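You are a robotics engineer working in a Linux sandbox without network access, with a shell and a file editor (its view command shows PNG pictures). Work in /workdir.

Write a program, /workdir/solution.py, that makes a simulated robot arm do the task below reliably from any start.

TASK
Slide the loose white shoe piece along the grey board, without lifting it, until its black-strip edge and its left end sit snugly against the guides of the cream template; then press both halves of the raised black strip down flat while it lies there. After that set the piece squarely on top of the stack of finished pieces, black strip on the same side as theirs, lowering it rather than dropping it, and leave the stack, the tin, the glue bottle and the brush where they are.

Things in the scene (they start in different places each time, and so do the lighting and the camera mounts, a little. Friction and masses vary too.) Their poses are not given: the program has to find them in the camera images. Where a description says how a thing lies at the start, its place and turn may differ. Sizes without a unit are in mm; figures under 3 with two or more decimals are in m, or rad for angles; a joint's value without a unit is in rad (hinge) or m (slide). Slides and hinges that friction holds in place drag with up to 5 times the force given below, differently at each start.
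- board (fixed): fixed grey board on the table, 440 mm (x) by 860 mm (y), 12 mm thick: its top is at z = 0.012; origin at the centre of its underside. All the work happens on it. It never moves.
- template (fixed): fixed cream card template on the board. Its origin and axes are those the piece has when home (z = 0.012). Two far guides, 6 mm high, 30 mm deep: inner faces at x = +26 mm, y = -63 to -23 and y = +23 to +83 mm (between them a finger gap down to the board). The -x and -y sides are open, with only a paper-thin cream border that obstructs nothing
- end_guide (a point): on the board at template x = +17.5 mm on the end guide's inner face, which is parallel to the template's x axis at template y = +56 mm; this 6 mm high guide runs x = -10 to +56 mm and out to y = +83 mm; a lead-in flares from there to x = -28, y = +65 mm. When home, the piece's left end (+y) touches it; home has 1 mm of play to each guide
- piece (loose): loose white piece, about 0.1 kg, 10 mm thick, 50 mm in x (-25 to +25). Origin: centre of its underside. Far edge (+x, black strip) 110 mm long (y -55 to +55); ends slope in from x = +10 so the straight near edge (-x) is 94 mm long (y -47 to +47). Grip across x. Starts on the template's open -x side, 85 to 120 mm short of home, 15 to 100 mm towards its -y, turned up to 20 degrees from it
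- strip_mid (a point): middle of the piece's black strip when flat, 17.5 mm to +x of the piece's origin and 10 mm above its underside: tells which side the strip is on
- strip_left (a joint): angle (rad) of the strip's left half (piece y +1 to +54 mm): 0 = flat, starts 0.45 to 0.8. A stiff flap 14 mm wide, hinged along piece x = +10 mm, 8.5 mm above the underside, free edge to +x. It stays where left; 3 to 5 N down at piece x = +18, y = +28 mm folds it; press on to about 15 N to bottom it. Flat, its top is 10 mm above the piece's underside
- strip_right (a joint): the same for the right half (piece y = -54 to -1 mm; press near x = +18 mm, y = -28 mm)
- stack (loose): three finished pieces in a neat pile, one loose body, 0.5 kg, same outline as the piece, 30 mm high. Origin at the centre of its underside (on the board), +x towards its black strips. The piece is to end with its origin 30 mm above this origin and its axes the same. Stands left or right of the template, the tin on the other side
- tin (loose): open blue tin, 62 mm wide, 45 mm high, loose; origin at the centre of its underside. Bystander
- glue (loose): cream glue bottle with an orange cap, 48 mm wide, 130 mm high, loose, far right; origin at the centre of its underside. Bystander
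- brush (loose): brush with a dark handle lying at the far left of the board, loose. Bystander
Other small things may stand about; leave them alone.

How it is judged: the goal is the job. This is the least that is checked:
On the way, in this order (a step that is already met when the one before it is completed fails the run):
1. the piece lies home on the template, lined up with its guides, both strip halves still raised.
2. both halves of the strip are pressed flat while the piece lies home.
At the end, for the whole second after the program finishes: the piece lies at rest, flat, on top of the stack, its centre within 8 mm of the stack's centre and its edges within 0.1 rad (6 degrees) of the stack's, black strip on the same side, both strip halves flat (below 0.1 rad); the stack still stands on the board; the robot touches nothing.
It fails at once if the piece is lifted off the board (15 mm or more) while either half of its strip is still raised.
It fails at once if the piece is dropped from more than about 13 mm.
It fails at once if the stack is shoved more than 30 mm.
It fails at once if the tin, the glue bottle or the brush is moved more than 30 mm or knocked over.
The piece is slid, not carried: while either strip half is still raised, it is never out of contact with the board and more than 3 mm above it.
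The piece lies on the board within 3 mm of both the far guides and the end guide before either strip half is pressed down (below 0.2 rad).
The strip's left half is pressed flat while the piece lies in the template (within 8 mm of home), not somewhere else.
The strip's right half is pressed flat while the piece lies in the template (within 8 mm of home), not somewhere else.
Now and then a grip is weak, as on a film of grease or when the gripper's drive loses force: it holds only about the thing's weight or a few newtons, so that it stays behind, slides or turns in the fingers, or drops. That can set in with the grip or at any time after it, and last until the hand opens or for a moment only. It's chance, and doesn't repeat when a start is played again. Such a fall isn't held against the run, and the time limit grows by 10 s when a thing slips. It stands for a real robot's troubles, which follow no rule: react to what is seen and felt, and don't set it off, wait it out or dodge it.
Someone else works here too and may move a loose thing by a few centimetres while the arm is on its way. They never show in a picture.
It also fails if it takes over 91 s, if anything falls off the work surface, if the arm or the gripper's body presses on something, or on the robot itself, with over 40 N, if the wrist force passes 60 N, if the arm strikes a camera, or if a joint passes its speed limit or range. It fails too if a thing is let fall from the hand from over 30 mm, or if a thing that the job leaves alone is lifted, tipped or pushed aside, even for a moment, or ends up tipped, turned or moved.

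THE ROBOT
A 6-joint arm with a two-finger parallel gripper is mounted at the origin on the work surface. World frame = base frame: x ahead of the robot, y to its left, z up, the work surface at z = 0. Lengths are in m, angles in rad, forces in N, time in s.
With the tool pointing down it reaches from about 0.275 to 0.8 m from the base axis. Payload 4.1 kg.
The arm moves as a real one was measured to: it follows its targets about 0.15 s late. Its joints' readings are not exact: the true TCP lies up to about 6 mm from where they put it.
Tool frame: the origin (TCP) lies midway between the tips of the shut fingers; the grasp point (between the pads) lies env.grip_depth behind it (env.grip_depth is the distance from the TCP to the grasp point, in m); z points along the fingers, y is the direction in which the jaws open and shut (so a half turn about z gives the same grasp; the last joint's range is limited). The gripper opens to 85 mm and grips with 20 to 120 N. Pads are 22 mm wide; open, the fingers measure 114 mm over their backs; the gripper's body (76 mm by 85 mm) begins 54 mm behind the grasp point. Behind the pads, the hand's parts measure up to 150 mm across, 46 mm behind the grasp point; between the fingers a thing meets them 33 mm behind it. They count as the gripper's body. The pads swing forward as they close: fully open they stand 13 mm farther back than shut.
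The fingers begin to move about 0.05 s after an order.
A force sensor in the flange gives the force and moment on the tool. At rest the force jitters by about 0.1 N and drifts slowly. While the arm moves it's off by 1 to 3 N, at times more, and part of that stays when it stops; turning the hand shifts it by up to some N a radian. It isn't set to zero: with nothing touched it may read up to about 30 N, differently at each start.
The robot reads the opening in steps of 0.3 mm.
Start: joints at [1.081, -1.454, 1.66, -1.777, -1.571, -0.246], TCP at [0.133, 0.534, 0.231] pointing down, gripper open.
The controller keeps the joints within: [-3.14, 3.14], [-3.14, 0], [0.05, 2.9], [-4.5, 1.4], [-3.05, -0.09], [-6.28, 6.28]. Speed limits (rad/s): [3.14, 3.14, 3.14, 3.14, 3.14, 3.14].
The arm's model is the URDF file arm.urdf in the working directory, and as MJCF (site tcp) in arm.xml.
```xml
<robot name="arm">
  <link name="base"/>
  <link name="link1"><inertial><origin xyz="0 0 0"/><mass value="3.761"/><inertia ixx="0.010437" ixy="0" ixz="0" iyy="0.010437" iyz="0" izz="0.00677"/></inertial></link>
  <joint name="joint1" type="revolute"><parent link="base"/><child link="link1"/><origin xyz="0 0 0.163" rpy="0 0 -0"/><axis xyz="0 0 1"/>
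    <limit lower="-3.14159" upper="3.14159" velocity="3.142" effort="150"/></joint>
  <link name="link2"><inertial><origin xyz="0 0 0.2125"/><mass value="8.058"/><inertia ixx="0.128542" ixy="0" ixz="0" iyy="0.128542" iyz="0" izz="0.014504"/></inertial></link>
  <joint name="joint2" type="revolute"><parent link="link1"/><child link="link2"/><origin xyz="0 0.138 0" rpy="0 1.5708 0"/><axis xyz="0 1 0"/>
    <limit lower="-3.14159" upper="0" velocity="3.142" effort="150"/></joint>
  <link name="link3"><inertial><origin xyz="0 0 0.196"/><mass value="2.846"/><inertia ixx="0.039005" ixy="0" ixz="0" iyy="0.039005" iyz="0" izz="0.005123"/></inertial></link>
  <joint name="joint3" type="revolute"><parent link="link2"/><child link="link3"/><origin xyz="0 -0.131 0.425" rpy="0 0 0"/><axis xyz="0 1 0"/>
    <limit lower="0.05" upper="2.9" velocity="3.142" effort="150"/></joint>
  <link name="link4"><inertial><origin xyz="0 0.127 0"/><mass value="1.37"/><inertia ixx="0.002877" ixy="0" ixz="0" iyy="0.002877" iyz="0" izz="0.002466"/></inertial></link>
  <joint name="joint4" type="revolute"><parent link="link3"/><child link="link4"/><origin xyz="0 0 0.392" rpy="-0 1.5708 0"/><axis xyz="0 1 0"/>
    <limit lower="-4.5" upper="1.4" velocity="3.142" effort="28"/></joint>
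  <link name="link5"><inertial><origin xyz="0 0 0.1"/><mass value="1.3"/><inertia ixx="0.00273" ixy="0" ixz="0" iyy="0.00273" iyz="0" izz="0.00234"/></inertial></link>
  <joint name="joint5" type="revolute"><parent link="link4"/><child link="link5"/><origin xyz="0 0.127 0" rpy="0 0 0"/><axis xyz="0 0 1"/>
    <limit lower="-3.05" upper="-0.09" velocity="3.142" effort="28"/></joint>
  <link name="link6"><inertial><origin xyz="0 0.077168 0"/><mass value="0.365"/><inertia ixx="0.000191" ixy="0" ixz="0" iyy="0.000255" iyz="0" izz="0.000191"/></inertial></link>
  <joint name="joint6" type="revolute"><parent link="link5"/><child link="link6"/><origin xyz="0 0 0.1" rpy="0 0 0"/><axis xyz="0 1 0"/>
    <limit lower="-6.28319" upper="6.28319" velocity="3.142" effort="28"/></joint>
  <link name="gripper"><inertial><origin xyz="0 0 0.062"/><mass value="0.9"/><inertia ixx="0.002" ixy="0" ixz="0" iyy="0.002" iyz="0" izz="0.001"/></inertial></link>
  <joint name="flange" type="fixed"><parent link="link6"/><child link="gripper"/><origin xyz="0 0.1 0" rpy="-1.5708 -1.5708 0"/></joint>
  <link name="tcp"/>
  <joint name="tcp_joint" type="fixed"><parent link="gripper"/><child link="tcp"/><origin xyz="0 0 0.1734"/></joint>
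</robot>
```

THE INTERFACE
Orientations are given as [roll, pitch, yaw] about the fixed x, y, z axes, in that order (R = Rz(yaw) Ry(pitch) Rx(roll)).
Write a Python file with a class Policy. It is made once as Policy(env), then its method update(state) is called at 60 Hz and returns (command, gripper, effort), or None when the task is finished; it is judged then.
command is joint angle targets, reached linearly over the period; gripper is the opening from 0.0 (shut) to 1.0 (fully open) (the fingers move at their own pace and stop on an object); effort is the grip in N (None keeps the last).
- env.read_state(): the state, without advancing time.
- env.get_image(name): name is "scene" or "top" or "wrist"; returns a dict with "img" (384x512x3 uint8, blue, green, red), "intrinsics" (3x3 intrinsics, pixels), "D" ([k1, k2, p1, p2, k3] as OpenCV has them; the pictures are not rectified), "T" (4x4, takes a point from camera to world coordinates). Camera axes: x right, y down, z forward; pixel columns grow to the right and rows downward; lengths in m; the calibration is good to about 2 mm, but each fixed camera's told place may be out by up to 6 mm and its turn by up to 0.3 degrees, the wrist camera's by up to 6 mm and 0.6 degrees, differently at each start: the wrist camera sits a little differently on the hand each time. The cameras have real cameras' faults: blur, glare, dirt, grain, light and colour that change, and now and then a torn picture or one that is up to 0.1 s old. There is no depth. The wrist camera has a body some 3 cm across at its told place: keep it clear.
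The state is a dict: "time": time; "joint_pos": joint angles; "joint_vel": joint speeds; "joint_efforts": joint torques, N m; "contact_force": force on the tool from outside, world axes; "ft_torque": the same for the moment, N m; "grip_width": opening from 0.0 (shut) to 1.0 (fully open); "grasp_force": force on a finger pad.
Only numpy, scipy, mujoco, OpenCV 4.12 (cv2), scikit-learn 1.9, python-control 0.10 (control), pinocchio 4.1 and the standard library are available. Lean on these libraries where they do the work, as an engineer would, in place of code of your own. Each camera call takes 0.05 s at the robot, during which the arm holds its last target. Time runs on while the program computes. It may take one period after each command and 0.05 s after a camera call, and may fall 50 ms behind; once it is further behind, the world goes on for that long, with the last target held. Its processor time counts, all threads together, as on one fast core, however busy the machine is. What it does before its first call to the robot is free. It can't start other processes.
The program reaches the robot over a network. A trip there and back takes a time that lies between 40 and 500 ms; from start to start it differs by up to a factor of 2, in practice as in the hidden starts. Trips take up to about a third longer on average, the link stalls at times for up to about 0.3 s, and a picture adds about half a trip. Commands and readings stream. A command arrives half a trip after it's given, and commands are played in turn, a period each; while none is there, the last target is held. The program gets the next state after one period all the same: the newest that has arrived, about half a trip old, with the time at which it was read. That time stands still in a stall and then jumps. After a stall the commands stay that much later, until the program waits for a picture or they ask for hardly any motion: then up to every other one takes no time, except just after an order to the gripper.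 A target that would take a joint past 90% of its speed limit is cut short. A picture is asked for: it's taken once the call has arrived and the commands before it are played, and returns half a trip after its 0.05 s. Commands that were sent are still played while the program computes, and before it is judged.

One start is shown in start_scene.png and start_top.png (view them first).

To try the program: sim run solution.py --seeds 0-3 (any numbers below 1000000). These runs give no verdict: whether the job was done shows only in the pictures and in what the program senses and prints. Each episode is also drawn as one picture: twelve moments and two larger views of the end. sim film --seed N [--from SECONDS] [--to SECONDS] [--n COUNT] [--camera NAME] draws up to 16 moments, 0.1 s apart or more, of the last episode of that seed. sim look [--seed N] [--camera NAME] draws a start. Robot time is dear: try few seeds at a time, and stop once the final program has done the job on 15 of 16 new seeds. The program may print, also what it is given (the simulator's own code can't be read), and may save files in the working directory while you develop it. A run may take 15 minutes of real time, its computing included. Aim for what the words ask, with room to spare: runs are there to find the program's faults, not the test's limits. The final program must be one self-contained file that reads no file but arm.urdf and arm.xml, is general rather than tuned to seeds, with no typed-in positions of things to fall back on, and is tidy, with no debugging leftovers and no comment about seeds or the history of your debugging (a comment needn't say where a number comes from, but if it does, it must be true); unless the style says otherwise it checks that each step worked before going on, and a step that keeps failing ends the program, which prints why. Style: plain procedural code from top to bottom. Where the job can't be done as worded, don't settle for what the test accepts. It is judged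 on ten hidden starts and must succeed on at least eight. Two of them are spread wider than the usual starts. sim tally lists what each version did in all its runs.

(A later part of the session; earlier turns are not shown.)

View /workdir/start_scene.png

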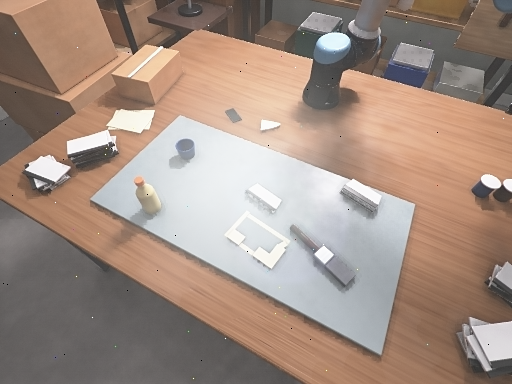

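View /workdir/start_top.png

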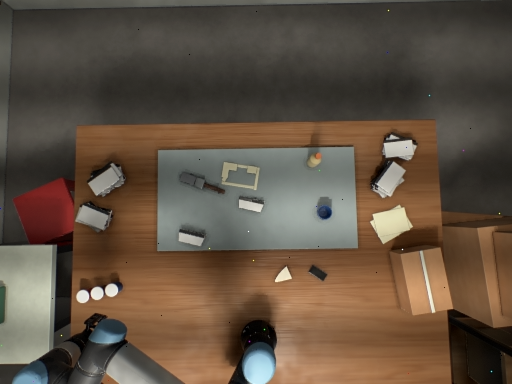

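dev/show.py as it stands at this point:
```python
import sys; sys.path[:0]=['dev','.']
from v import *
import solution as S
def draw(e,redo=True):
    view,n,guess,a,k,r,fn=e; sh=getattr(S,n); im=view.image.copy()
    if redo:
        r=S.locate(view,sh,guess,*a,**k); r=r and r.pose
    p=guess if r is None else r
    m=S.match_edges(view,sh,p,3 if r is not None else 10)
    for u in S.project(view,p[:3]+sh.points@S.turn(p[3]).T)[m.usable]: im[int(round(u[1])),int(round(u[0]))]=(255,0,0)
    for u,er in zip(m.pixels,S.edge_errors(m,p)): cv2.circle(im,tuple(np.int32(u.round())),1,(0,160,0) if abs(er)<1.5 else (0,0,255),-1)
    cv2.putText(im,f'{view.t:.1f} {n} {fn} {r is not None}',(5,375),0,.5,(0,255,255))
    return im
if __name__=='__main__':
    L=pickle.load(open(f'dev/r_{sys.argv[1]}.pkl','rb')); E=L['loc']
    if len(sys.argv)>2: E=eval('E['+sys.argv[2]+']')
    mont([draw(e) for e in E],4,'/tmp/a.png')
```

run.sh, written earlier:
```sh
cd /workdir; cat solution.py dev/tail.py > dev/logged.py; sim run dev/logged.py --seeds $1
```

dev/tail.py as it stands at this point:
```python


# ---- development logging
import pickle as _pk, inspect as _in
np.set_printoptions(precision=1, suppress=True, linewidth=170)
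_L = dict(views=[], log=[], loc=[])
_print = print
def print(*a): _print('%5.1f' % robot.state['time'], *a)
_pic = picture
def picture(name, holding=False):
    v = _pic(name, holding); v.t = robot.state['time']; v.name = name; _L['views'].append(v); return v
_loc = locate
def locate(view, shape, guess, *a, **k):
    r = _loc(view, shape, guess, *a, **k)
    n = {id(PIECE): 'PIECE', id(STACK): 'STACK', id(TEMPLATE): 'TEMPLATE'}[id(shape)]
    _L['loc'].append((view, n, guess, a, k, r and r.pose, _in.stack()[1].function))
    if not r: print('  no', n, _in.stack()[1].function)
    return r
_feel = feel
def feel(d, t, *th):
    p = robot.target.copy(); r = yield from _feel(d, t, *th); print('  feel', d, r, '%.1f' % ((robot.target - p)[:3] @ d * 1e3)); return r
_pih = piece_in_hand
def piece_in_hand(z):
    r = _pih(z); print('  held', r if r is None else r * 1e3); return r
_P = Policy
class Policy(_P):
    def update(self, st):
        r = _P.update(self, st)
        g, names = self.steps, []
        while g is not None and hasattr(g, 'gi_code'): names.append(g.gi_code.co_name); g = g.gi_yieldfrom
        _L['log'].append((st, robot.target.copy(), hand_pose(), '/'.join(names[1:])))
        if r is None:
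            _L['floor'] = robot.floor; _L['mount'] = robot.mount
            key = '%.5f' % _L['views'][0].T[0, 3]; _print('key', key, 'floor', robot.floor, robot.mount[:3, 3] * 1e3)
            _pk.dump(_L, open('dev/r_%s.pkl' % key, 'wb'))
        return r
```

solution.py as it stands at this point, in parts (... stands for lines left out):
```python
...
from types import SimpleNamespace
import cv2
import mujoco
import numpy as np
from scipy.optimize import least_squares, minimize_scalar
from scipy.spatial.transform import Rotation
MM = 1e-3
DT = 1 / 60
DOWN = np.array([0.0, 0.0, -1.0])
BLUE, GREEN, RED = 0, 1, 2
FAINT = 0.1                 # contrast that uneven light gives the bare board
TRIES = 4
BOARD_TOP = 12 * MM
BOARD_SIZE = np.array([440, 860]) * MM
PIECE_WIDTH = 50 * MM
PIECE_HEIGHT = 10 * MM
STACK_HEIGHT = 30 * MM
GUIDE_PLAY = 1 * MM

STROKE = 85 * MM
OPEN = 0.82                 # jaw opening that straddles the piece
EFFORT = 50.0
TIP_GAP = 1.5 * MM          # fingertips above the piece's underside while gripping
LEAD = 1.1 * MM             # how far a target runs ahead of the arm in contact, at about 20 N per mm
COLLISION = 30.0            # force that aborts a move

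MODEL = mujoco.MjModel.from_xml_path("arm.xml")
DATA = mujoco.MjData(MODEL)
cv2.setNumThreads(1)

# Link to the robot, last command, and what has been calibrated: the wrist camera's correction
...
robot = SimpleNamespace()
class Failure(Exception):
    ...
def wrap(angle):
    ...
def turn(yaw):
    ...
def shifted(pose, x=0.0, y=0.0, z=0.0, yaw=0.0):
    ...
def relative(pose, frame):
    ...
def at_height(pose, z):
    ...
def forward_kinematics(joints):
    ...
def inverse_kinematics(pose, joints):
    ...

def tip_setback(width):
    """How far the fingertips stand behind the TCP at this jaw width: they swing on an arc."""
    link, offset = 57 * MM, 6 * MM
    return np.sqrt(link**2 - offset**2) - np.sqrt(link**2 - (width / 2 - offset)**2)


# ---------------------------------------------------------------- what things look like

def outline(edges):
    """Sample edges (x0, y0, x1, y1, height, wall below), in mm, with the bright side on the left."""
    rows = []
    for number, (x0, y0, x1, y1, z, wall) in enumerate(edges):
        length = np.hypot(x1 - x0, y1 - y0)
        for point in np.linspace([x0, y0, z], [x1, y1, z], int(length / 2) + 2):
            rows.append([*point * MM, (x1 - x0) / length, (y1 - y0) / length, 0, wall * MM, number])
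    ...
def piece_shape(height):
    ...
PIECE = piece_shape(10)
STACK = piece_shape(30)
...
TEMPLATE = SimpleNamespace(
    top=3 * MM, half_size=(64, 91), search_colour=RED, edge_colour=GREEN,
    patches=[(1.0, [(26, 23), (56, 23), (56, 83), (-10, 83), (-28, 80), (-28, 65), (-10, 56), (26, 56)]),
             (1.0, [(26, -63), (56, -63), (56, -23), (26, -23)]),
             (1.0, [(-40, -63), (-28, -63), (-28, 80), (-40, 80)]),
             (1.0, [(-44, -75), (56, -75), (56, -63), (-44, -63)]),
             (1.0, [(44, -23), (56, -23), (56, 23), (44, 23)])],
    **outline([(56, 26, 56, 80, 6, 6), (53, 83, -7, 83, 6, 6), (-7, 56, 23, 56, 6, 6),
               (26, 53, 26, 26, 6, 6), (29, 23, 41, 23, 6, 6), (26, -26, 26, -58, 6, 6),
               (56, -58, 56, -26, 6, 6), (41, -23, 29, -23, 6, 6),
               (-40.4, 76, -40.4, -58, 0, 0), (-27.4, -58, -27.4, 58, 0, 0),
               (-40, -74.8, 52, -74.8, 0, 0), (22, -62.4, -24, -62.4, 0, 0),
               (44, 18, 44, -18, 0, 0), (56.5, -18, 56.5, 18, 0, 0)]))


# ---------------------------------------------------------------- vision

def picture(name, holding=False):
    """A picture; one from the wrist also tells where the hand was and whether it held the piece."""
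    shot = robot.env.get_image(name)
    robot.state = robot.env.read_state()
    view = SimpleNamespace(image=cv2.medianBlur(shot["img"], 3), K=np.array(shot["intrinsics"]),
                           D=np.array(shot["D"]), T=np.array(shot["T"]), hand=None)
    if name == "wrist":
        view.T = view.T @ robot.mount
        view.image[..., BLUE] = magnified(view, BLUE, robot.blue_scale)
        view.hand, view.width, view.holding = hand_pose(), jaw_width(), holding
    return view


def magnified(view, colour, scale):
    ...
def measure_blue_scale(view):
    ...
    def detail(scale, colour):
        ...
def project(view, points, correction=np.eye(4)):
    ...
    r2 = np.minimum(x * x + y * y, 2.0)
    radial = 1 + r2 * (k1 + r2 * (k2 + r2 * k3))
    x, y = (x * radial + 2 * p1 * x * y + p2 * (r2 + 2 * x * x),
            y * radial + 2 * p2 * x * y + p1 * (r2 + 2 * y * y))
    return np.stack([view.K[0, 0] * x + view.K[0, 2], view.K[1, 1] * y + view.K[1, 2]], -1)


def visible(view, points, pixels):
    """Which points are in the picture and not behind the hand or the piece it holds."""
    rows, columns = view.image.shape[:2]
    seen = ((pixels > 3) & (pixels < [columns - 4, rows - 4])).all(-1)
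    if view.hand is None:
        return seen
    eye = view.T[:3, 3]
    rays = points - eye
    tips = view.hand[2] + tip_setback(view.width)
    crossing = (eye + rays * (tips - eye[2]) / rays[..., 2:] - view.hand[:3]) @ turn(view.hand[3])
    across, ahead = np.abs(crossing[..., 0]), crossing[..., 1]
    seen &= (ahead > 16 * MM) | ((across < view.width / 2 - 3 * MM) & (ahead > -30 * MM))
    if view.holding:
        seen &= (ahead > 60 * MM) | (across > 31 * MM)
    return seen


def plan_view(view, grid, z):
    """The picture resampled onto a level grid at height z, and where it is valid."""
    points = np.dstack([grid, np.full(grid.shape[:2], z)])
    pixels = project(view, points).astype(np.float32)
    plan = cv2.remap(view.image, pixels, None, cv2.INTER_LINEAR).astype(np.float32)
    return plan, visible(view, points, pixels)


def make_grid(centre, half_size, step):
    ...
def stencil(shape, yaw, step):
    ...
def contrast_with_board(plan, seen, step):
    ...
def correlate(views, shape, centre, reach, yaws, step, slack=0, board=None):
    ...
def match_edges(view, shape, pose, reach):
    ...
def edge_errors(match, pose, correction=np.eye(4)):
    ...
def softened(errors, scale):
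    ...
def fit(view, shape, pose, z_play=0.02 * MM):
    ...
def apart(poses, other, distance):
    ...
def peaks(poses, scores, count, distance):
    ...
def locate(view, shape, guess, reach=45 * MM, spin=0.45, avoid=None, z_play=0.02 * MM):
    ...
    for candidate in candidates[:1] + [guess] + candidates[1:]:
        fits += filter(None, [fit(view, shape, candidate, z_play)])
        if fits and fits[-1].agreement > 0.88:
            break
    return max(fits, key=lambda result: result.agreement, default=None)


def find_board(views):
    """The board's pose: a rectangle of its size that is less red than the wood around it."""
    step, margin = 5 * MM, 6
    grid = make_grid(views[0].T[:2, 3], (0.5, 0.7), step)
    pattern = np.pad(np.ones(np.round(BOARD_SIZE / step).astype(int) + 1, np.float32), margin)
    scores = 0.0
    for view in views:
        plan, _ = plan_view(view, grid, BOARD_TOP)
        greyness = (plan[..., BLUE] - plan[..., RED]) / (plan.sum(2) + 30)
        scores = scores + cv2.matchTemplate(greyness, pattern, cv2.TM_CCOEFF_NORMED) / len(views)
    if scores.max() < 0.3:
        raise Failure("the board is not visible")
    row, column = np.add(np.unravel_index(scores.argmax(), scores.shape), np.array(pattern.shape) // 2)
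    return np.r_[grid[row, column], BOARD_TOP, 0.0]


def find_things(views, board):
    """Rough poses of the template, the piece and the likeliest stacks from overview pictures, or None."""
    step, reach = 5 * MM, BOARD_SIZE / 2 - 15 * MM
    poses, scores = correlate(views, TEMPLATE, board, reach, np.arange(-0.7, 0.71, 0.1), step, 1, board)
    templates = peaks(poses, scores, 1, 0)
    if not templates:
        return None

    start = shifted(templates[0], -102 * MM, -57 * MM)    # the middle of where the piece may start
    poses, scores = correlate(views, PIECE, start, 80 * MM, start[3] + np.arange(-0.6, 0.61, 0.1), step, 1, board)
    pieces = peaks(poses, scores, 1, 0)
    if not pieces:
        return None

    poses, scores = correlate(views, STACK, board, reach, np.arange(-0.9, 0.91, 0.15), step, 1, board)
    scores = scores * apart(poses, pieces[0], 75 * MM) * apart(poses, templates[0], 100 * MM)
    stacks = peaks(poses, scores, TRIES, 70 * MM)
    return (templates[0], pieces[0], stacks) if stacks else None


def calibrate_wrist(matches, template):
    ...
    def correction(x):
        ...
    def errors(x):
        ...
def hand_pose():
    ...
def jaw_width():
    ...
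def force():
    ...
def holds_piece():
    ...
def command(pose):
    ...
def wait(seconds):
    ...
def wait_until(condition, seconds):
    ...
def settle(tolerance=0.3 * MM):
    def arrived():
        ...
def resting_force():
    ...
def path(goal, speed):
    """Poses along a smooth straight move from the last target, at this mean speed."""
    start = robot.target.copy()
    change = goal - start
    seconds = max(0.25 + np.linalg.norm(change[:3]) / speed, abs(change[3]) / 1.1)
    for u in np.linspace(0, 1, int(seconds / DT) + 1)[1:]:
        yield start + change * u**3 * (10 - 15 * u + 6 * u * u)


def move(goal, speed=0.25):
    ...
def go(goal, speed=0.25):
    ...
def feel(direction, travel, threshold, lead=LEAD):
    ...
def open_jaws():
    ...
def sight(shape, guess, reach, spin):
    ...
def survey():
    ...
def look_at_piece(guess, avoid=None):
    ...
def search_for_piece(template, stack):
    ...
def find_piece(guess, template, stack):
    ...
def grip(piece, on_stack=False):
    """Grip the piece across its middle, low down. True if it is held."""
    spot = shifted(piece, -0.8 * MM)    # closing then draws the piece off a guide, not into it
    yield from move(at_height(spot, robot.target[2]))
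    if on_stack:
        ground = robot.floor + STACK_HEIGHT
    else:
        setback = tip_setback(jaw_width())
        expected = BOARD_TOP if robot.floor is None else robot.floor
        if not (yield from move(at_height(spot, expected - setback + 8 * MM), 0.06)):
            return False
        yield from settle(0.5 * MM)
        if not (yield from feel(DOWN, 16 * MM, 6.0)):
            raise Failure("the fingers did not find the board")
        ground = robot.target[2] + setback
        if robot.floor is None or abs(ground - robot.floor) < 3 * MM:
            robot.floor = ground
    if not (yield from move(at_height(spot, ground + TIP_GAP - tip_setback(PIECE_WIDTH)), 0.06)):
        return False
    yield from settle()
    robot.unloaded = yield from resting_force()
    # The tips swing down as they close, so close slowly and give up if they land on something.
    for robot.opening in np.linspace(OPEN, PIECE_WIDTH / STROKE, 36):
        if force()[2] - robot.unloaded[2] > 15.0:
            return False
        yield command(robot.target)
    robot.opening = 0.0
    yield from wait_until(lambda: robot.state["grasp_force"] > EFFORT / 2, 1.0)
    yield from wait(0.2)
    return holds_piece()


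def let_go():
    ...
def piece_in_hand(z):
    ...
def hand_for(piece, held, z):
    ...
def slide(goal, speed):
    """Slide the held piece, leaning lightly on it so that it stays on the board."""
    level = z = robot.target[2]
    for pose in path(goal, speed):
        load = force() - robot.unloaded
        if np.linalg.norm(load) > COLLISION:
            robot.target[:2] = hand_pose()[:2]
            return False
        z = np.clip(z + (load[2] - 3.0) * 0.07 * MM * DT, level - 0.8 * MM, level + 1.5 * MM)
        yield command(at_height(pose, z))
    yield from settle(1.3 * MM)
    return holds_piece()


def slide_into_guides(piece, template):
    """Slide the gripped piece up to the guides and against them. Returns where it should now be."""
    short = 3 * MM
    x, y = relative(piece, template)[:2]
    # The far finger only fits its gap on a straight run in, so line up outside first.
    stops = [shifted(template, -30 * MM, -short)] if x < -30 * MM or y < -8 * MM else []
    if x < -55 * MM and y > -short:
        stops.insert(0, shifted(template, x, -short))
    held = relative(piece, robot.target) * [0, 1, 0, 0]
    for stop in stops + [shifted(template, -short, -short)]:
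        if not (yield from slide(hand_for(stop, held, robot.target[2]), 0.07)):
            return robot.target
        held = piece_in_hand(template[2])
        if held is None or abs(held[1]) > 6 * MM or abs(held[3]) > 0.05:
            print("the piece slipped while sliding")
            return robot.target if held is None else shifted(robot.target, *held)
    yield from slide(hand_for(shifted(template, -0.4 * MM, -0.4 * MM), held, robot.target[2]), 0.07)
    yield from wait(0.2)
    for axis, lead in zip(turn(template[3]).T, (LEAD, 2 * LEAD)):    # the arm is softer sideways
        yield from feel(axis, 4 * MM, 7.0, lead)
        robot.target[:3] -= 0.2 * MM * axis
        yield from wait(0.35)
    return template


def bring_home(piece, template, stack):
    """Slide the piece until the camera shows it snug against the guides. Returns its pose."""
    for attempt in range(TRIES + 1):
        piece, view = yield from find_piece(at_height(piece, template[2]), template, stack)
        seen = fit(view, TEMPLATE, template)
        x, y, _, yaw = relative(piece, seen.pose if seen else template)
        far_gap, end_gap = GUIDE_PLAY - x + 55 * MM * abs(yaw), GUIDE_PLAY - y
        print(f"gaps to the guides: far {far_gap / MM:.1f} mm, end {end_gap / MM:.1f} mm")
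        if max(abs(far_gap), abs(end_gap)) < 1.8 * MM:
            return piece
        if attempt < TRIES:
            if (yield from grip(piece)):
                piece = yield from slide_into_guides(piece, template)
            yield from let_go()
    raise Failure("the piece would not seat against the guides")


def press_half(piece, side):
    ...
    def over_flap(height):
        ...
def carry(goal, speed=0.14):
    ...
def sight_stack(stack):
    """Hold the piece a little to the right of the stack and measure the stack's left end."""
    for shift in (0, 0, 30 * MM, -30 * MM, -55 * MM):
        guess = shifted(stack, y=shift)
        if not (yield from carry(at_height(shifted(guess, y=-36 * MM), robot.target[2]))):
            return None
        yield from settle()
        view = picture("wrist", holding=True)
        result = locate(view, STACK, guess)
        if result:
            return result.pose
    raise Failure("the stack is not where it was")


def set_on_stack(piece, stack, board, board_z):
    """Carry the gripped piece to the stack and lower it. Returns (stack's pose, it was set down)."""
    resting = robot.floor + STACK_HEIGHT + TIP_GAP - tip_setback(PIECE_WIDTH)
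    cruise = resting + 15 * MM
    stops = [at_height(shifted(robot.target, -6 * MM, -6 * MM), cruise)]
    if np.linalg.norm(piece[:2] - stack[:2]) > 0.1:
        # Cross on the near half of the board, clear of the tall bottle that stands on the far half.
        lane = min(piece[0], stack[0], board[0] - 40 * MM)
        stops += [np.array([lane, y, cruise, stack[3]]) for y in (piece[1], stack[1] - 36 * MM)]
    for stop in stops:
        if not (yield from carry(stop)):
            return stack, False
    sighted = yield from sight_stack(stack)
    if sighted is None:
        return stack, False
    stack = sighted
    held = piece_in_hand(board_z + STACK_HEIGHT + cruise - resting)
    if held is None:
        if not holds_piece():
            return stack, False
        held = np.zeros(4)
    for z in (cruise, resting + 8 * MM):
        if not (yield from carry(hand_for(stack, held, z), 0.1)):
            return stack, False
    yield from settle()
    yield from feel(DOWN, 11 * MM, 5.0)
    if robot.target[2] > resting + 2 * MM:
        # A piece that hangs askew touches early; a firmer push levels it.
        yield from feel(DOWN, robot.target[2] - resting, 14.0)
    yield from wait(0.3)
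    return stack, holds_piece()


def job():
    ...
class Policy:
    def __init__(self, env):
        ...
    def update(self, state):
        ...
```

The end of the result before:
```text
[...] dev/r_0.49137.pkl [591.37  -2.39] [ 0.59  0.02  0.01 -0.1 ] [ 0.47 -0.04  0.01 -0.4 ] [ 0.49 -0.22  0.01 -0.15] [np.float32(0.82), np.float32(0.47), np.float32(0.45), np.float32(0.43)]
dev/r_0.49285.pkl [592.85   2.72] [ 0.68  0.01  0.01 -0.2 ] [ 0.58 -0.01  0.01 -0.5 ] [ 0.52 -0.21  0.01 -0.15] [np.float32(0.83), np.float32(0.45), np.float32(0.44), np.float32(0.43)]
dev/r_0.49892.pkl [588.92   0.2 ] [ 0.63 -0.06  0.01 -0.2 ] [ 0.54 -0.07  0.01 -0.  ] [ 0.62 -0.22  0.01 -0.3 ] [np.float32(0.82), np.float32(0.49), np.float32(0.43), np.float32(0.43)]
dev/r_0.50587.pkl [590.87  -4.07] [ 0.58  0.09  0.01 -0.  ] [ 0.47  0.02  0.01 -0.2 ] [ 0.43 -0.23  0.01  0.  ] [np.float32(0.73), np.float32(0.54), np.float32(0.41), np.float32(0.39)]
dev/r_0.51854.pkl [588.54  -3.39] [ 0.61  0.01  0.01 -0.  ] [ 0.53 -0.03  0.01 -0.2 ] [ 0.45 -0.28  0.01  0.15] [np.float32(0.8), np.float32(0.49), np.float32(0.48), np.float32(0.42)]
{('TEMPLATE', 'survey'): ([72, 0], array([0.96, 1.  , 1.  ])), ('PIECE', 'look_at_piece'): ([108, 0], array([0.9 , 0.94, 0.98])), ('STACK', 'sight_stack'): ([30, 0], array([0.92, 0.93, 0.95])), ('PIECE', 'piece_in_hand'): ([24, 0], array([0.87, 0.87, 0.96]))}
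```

```bash
cd /workdir; sh dev/run.sh 3,6,8-13 | grep -v -e "feel .*True" -e drawn
```

```text
seed 3: ran (52.87 s, 0.49 s of it while the program computed)
  peaks (forces smoothed over 0.04 s; joint_speed as a share of its limit): {'wrist_N': 28.03, 'joint_speed': 0.79}
  printed:
     11.0 gaps to the guides: far 130.1 mm, end 63.6 mm
     18.4   held [0.6 0.  1.2 8.3]
     19.4   held [0.7 0.4 0.9 7.4]
     24.2 gaps to the guides: far 0.6 mm, end -0.5 mm
     27.8 strip pressed to 11.0 mm with 19 N
     29.4 gaps to the guides: far -0.1 mm, end -0.4 mm
     33.0 strip pressed to 11.0 mm with 22 N
     45.7   held [ 0.2  0.6  1.3 -8.8]
     51.4 done: the piece lies 0.6 mm and 0.006 rad from the stack's pose
    key 0.50587 floor 0.015551126266146027 [-1.2  0.3  3.5]
seed 6: ran (49.86 s, 0.67 s of it while the program computed)
  peaks (forces smoothed over 0.04 s; joint_speed as a share of its limit): {'wrist_N': 25.36, 'joint_speed': 0.81}
  printed:
     10.0 gaps to the guides: far 92.8 mm, end 46.3 mm
     17.0   held [ 0.1  0.2  1.8 -0.6]
     18.1   held [-0.1  0.3  1.6  3. ]
     22.7 gaps to the guides: far -0.2 mm, end -0.7 mm
     26.3 strip pressed to 10.8 mm with 21 N
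     27.7 gaps to the guides: far -0.2 mm, end -0.4 mm
     31.3 strip pressed to 10.7 mm with 21 N
     43.1   held [-0.   0.6  2.1 -4.4]
     48.4 done: the piece lies 0.6 mm and 0.001 rad from the stack's pose
    key 0.51854 floor 0.01569316054960563 [-2.3 -1.1  4.1]
seed 8: ran (47.67 s, 0.68 s of it while the program computed)
  peaks (forces smoothed over 0.04 s; joint_speed as a share of its limit): {'wrist_N': 26.45, 'joint_speed': 0.68}
  printed:
      9.5 gaps to the guides: far 94.8 mm, end 66.7 mm
     16.2   held [ 0.2 -0.1  0.4 -2.8]
     17.2   held [-0.1  0.3  0.2 -5. ]
     22.1 gaps to the guides: far -0.0 mm, end -0.6 mm
     25.5 strip pressed to 10.5 mm with 21 N
     27.1 gaps to the guides: far -0.3 mm, end -0.6 mm
     30.6 strip pressed to 10.6 mm with 22 N
     41.1   held [ 0.1  0.9  0.6 -6. ]
     46.2 done: the piece lies 1.1 mm and 0.003 rad from the stack's pose
    key 0.51337 floor 0.015468037174453504 [ 2.3 -1.3  2.3]
seed 9: ran (50.53 s, 0.63 s of it while the program computed)
  peaks (forces smoothed over 0.04 s; joint_speed as a share of its limit): {'wrist_N': 22.62, 'joint_speed': 0.71}
  printed:
      9.9 gaps to the guides: far 112.9 mm, end 23.1 mm
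     16.2   held [ 0.2  0.2  1.1 -2.8]
     17.1   held [ 0.2  0.3  1.2 -3.2]
     20.0   feel [-0.1  1.   0. ] False 4.0
     22.0 gaps to the guides: far -0.0 mm, end 0.1 mm
     26.0 strip pressed to 10.7 mm with 17 N
     27.5 gaps to the guides: far -0.1 mm, end 0.1 mm
     31.2 strip pressed to 10.8 mm with 18 N
     43.8   held [-0.2  0.2  0.5 -6.2]
     49.0 done: the piece lies 0.5 mm and 0.001 rad from the stack's pose
    key 0.49178 floor 0.01641614247619797 [-2.2  0.1  3.5]
seed 10: ran (50.96 s, 0.43 s of it while the program computed)
  peaks (forces smoothed over 0.04 s; joint_speed as a share of its limit): {'wrist_N': 25.35, 'joint_speed': 0.49}
  printed:
     10.2 gaps to the guides: far 116.2 mm, end 88.8 mm
     17.8   held [ 0.5 -0.3 -1.8  7.5]
     18.9   held [ 0.5  0.2 -2.   6. ]
     23.8 gaps to the guides: far 0.3 mm, end -0.6 mm
     27.4 strip pressed to 11.1 mm with 18 N
     29.1 gaps to the guides: far -0.1 mm, end -0.4 mm
     32.8 strip pressed to 10.9 mm with 20 N
     43.6   held [ 0.3  0.6 -1.5 -1.1]
     49.5 done: the piece lies 0.3 mm and 0.001 rad from the stack's pose
    key 0.51822 floor 0.015747468904526087 [ 2.8 -2.7 -0. ]
seed 11: ran (51.68 s, 0.72 s of it while the program computed)
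  peaks (forces smoothed over 0.04 s; joint_speed as a share of its limit): {'wrist_N': 25.69, 'joint_speed': 0.5}
  printed:
      9.9 gaps to the guides: far 129.4 mm, end 21.2 mm
     16.9   held [-0.3  0.3 -0.9  2.7]
     18.0   held [-0.3  0.4 -1.2  5.1]
     22.6 gaps to the guides: far 0.5 mm, end -0.6 mm
     26.0 strip pressed to 11.1 mm with 21 N
     27.5 gaps to the guides: far -0.0 mm, end -0.4 mm
     30.9 strip pressed to 11.1 mm with 20 N
     41.7   held [-0.2  0.7 -0.9 -4.5]
     48.4   feel [ 0.  0. -1.] False 0.4
     50.2 done: the piece lies 1.0 mm and 0.002 rad from the stack's pose
    key 0.48838 floor 0.015488187256671344 [-1.3 -3.9  0.1]
seed 12: ran (50.63 s, 0.52 s of it while the program computed)
  peaks (forces smoothed over 0.04 s; joint_speed as a share of its limit): {'wrist_N': 27.82, 'joint_speed': 0.46}
  printed:
     10.4 gaps to the guides: far 122.5 mm, end 80.5 mm
     17.7   held [ 0.3 -0.1  1.8 -1.1]
     18.8   held [0.2 0.1 1.6 1.7]
     23.6 gaps to the guides: far -0.1 mm, end -0.5 mm
     27.2 strip pressed to 10.9 mm with 20 N
     28.8 gaps to the guides: far -0.3 mm, end -0.5 mm
     32.5 strip pressed to 10.9 mm with 23 N
     43.8   held [ -0.1  -0.2   2.1 -10.4]
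     49.2 done: the piece lies 0.3 mm and 0.006 rad from the stack's pose
    key 0.50100 floor 0.01535803578547252 [-0.9  1.   4.3]
seed 13: ran (49.07 s, 0.43 s of it while the program computed)
  peaks (forces smoothed over 0.04 s; joint_speed as a share of its limit): {'wrist_N': 26.17, 'joint_speed': 0.46}
  printed:
      9.9 gaps to the guides: far 136.3 mm, end 20.1 mm
     17.1   held [1.3 0.2 1.3 0.1]
     18.1   held [ 1.3  0.4  1.1 -2. ]
     23.0 gaps to the guides: far -0.1 mm, end -0.4 mm
     27.1 strip pressed to 11.1 mm with 19 N
     28.6 gaps to the guides: far -0.3 mm, end -0.4 mm
     32.1 strip pressed to 10.9 mm with 21 N
     42.6   held [ 1.1 -0.   1.5 -6. ]
     47.6 done: the piece lies 0.3 mm and 0.004 rad from the stack's pose
    key 0.51570 floor 0.015526233419810749 [-1.9  0.   3.6]
8 run
```

```bash
cd /workdir; cat > dev/mv.py <<'E'
import sys; sys.path[:0]=['dev','.']
from show import *
import glob
np.set_printoptions(precision=1)
for f in sorted(glob.glob('dev/r_*.pkl')):
    L=pickle.load(open(f,'rb')); V=L['views']; b=S.find_board(V[:2]); th=S.find_things(V[:2],b)
    P=[e[5] for e in L['loc'] if e[1]=='PIECE' and e[5] is not None]; K=[e[5] for e in L['loc'] if e[1]=='STACK' and e[5] is not None]
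    z=[x[2] for st,p,x,w in L['log'] if w.endswith('press_half')]
    sl=np.array([st['contact_force'][2] for st,p,x,w in L['log'] if 'slide_into' in w]); u=[st['contact_force'][2] for st,p,x,w in L['log'] if w=='bring_home/grip/resting_force'][0]
    print(f,(P[0]-th[1])[:2]*1e3,[(k-th[2][0])[:2]*1e3 for k in K],'flat %.2f'%((min(z)-L['floor'])*1e3),'slide load',np.percentile(sl-u,[0,50,100]))
E
python dev/mv.py
```

```text
dev/r_0.47821.pkl [2. 6.] [] flat 9.95 slide load [ 5.1  8.6 16.9]
dev/r_0.48142.pkl [ 0.2 -7.9] [array([-6.2, -2.5])] flat 10.63 slide load [ 5.   7.3 19.4]
dev/r_0.48247.pkl [7.  8.2] [array([-2.8,  0.4])] flat 9.92 slide load [ 5.4  8.7 16.9]
dev/r_0.48838.pkl [ 8.5 15.4] [array([ 7.9, -4.7]), array([ 5.4, -0.8])] flat 9.94 slide load [ 6.1  8.9 17.6]
dev/r_0.49137.pkl [4.7 5.4] [] flat 9.93 slide load [ 4.6  8.4 18.1]
dev/r_0.49178.pkl [ 0.9 -2.8] [array([-6.7, -4.1]), array([-10.3,  -6.8])] flat 9.96 slide load [-0.   1.5  6.9]
dev/r_0.49285.pkl [-4.8 -1.8] [array([-4.8, -3.3])] flat 9.98 slide load [ 4.5  8.2 17.4]
dev/r_0.49892.pkl [-1.8  7.4] [array([-1.1,  2.8])] flat 10.65 slide load [ 4.6  7.8 16.7]
dev/r_0.50100.pkl [3.5 4.5] [array([-1.6, 11.9]), array([-1.3,  9.3])] flat 9.91 slide load [ 3.8  7.7 19.1]
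dev/r_0.50587.pkl [-2.6  8.1] [array([-2.8,  4.1]), array([-3.1,  2.7])] flat 9.92 slide load [ 5.1  8.8 18.6]
dev/r_0.51337.pkl [-3.6  3.8] [array([-11.3,   7.7]), array([-9.7,  7.8])] flat 9.85 slide load [ 4.4  6.9 18.5]
dev/r_0.51570.pkl [1.8 6.2] [array([-1.4, -0.2]), array([-4.2, -3.6])] flat 9.87 slide load [ 5.1  8.8 18.5]
dev/r_0.51822.pkl [-0.7  5.4] [array([-6.5,  2.3]), array([-2. ,  4.2])] flat 9.93 slide load [ 5.5  8.3 18.5]
dev/r_0.51854.pkl [-0.5  6.7] [array([-1.4,  8.9]), array([-3.3,  8.4])] flat 9.94 slide load [ 5.6  8.  18.5]
```

```bash
cd /workdir; python - <<'E'
s=open('solution.py').read()
def rep(a,b):
    global s
    assert s.count(a)==1,a
    s=s.replace(a,b)
def between(a,b,t):
    global s
    i=s.index(a); j=s.index(b,i); s=s[:i]+t+s[j:]
rep('''def picture(name, holding=False):
    """A picture; one from the wrist also tells where the hand was and whether it held the piece."""''','''def picture(name):
    """A picture; one from the wrist also tells where the hand was."""''')
rep("view.hand, view.width, view.holding = hand_pose(), jaw_width(), holding","view.hand, view.width, view.cover = hand_pose(), jaw_width(), None")
between("def visible(","def plan_view",'''def visible(view, points, pixels):
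    """Which points are in the picture and not behind the hand, or behind a piece at `view.cover`."""
    def crossing(frame, height):
        eye = view.T[:3, 3]
        rays = points - eye
        local = (eye + rays * (frame[2] + height - eye[2]) / rays[..., 2:] - frame[:3]) @ turn(frame[3])
        return np.abs(local[..., 0]), local[..., 1]

    rows, columns = view.image.shape[:2]
    seen = ((pixels > 3) & (pixels < [columns - 4, rows - 4])).all(-1)
    if view.hand is None:
        return seen
    across, ahead = crossing(view.hand, tip_setback(view.width))
    seen &= (ahead > 16 * MM) | ((across < view.width / 2 - 3 * MM) & (ahead > -30 * MM))
    if view.cover is not None:
        across, ahead = crossing(view.cover, PIECE_HEIGHT)
        seen &= (across > 31 * MM) | (np.abs(ahead) > 60 * MM)
    return seen


''')
rep("def find_board(",'''def stack_beside(view, piece, guess):
    """The pose of the stack if enough of it shows from under the piece, else None."""
    view.cover = piece
    result = locate(view, STACK, guess, 60 * MM)
    return result.pose if result and result.agreement > 0.75 else None


def find_board(''')
rep('''        view = picture("wrist", holding=True)
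        result = locate(view, STACK, guess)
        if result:
            return result.pose
''','''        sighted = stack_beside(picture("wrist"), robot.target, guess)
        if sighted is not None:
            return sighted
''')
rep("np.arange(-0.9, 0.91, 0.15)","np.arange(-21, 21) * 0.15")
rep("np.arange(-0.7, 0.71, 0.1)","np.arange(-1, 1.01, 0.1)")
rep('''    seconds = max(0.25 + np.linalg.norm(change[:3]) / speed, abs(change[3]) / 1.1)
''','''    swing = np.arctan2(goal[1], goal[0]) - np.arctan2(start[1], start[0])
    seconds = max(0.25 + np.linalg.norm(change[:3]) / speed, abs(change[3] - swing) / WRIST_RATE)
''')
rep("COLLISION = 30.0 ","WRIST_RATE = 1.0            # mean speed of the last joint; its peak is under twice that\nCOLLISION = 30.0 ")
rep("if np.linalg.norm(load) > COLLISION:","if np.linalg.norm(load) > COLLISION or not holds_piece():")
rep("if x < -55 * MM and y > -short:","if x < -30 * MM and y > -short:")
rep('''snug against the guides. Returns its pose."""''','''snug against the guides.

    Returns its pose, and whether it was there already.
    """''')
rep("< 1.8 * MM:\n            return piece\n","< 1.8 * MM:\n            return piece, attempt == 0\n")
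between("def set_on_stack(","class Policy",'''def carry_to_stack(piece, stack, board, board_z):
    """Lift the gripped piece and hold it just above the stack. Returns the stack's pose, or None if it fell."""
    cruise = gripping_height(robot.floor + STACK_HEIGHT) + 15 * MM
    stops = [at_height(shifted(robot.target, -6 * MM, -6 * MM), cruise)]
    if apart(piece, stack, 0.1):
        # Cross on the near half of the board, clear of the tall bottle that stands on the far half.
        lane = min(piece[0], stack[0], board[0] - 40 * MM)
        stops += [np.array([lane, y, cruise, stack[3]]) for y in (piece[1], stack[1] - SIGHTING_OFFSET)]
    for stop in stops:
        if not (yield from carry(stop)):
            return None
    for _ in range(TRIES):
        stack = yield from sight_stack(stack)
        if stack is None:
            return None
        held = piece_in_hand(board_z + STACK_HEIGHT + 15 * MM)
        # If the camera cannot tell, take it that the piece sits as gripped; the last look checks that.
        above = hand_for(stack, np.zeros(4) if held is None else held, cruise)
        if not ((yield from carry(above, 0.1)) and (yield from carry(shifted(above, z=-7 * MM)))):
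            return None
        yield from settle()
        moved = stack_beside(picture("wrist"), robot.target, stack)
        if moved is None or not apart(moved, stack, 6 * MM):
            return stack
        stack = moved
        yield from carry(above)
    raise Failure("the stack keeps moving")


def lower_onto_stack():
    """Lower the piece until it bears on the stack. True if the fingers still have it."""
    resting = gripping_height(robot.floor + STACK_HEIGHT)
    yield from feel(DOWN, 11 * MM, 5.0)
    if robot.target[2] > resting + 2 * MM:
        # A piece that hangs askew touches early; a firmer push levels it.
        yield from feel(DOWN, robot.target[2] - resting, 14.0)
    yield from wait(0.3)
    return holds_piece()


def job():
    board, template, piece, stack = yield from survey()

    piece, _ = yield from bring_home(piece, template, stack)

    for side, name in ((1, "left"), (-1, "right")):
        for _ in range(TRIES):
            flat = yield from press_half(piece, side)
            piece, stayed = yield from bring_home(piece, template, stack)
            if flat and stayed:
                break
        else:
            raise Failure(f"the {name} half of the strip would not go flat")

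    on_stack = False
    for _ in range(TRIES):
        if (yield from grip(piece, on_stack)):
            sighted = yield from carry_to_stack(piece, stack, board, template[2])
            stack = stack if sighted is None else sighted
            if sighted is not None and (yield from lower_onto_stack()):
                yield from let_go()
                piece = shifted(stack, z=STACK_HEIGHT)
            else:
                print("the piece slipped out of the fingers")
                piece = yield from search_for_piece(template, stack)
        else:
            yield from let_go()

        piece, view = yield from find_piece(piece, template, stack)
        on_stack = piece[2] > template[2] + STACK_HEIGHT / 2
        if on_stack:
            moved = stack_beside(view, piece, stack)
            stack = stack if moved is None else moved
            x, y, _, yaw = relative(piece, stack)
            print(f"on the stack, {np.hypot(x, y) / MM:.1f} mm and {abs(yaw):.3f} rad from square")
            if np.hypot(x, y) < 4 * MM and abs(yaw) < 0.05:
                print("done")
                return
    raise Failure("the piece would not lie squarely on the stack")


''')
rep("shifted(guess, y=-36 * MM)","shifted(guess, y=-SIGHTING_OFFSET)")
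rep("LEAD = 1.1","SIGHTING_OFFSET = 36 * MM   # how much of the stack is left uncovered to measure it\nLEAD = 1.1")
rep("ground + TIP_GAP - tip_setback(PIECE_WIDTH)","gripping_height(ground)")
rep('''

# ---------------------------------------------------------------- what''','''

def gripping_height(ground):
    """The TCP's height when it grips a piece that lies at height `ground`."""
    return ground + TIP_GAP - tip_setback(PIECE_WIDTH)


# ---------------------------------------------------------------- what''')
open('solution.py','w').write(s)
E
sed -i 's/def picture(name, holding=False)/def picture(name)/; s/_pic(name, holding)/_pic(name)/' dev/tail.py
sed -i "s/    if not r: print('  no'/    if not r and _in.stack()[1].function != 'stack_beside': print('  no'/" dev/tail.py
sed -i "s/_L\['loc'\].append((view,/_L['loc'].append((SimpleNamespace(**vars(view)),/" dev/tail.py
cat > dev/inj.py <<'E'

# ---- fault injection
_case = dict(n=0)
_P2 = Policy
_sv = survey
def survey():
    b, t, p, s = yield from _sv()
    return b, t, shifted(p, *CASE.get('piece', (0, 0))), shifted(s, *CASE.get('stack', (0, 0)))
_ss = sight_stack
def sight_stack(s):
    r = yield from _ss(s)
    if r is not None and 'late' in CASE: r = shifted(r, *CASE.pop('late')); print('INJ late')
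    return r
class Policy(_P2):
    def update(self, st):
        r = _P2.update(self, st)
        if r is None: return r
        w = _L['log'][-1][3]
        if CASE.get('loose'):
            if w.endswith('slide'): _case['l'] = 1
            if _case.get('l'):
                if robot.opening > 0: CASE.pop('loose')
                else: r = (r[0], 0.605, r[2])
        if 'drop' in CASE:
            if 'carry_to_stack' in w: _case['n'] += 1
            if _case['n'] > CASE['drop'] * 60:
                r = (r[0], 0.63, r[2])
                if _case['n'] > CASE['drop'] * 60 + 16: CASE.pop('drop'); print('INJ drop')
        return r
E
cat > dev/runi.sh <<'E'
cd /workdir; (cat solution.py dev/tail.py; echo "CASE=dict($2)"; cat dev/inj.py) > dev/injected.py; sim run dev/injected.py --seeds $1 | grep -v -e "feel .*True"
E
sh dev/runi.sh 14 "loose=1,drop=0.45,stack=(0.02,0.035)"; sh dev/runi.sh 15 "piece=(0.025,-0.03),drop=2.2,stack=(-0.01,-0.04)"; sh dev/runi.sh 20 "loose=1,late=(-0.025,-0.02),stack=(0.04,0)"
```

```text
seed 14: ran (22.08 s, 1.16 s of it while the program computed)
  peaks (forces smoothed over 0.04 s; joint_speed as a share of its limit): {'wrist_N': 2.06, 'joint_speed': 0.61}
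  printed:
      8.1   no STACK sight
      8.4   no STACK sight
     13.3   no STACK sight
     13.6   no STACK sight
     15.6   no STACK sight
     15.9   no STACK sight
     20.1   no STACK sight
     20.6   no STACK sight
     20.6 stopped: the stack is not visible
    key 0.51257 floor None [0. 0. 0.]
seed 14 drawn, picture: /workdir/pics/film_24_14.png
1 run
seed 15: ran (64.82 s, 1.61 s of it while the program computed)
  peaks (forces smoothed over 0.04 s; joint_speed as a share of its limit): {'wrist_N': 24.93, 'joint_speed': 0.6}
  printed:
     11.3 gaps to the guides: far 106.9 mm, end 87.2 mm
     18.5   held [-0.1  0.2  1.4  8.6]
     19.6   held [-0.2  0.6  1.2  9.6]
     24.4 gaps to the guides: far 0.6 mm, end -0.9 mm
     28.1 strip pressed to 11.0 mm with 19 N
     29.6 gaps to the guides: far -0.3 mm, end -0.6 mm
     33.2 strip pressed to 10.9 mm with 20 N
     34.8 gaps to the guides: far -0.3 mm, end -0.5 mm
     42.8 INJ drop
     43.1 the piece slipped out of the fingers
     57.7   held [-0.7  0.8  3.3 -2.1]
     63.3 on the stack, 0.8 mm and 0.003 rad from square
     63.3 done
    key 0.48883 floor 0.014115261594507163 [3.4 0.  4. ]
seed 15 drawn, picture: /workdir/pics/film_25_15.png
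1 run
seed 20: ran (58.65 s, 1.07 s of it while the program computed)
  peaks (forces smoothed over 0.04 s; joint_speed as a share of its limit): {'wrist_N': 24.28, 'joint_speed': 0.59}
  printed:
     10.5 gaps to the guides: far 125.6 mm, end 94.6 mm
     17.4   held [ -0.3  -2.9   2.  -75.8]
     17.4 the piece slipped while sliding
     19.0 gaps to the guides: far 35.5 mm, end 7.3 mm
     25.2   held [ 0.3  0.4  0.8 -2.5]
     26.3   held [-0.1  0.5  0.6  1.2]
     31.2 gaps to the guides: far -0.1 mm, end -0.6 mm
     35.1 strip pressed to 10.2 mm with 20 N
     36.7 gaps to the guides: far -0.3 mm, end -0.5 mm
     40.4 strip pressed to 10.3 mm with 20 N
     41.7 gaps to the guides: far -0.2 mm, end -0.5 mm
     51.5 INJ late
     51.7   held [-0.2  1.   1.  -2.7]
     57.1 on the stack, 1.2 mm and 0.002 rad from square
     57.1 done
    key 0.51379 floor 0.015750857636089556 [-1.3 -0.5  3.2]
seed 20 drawn, picture: /workdir/pics/film_26_20.png
1 run
```

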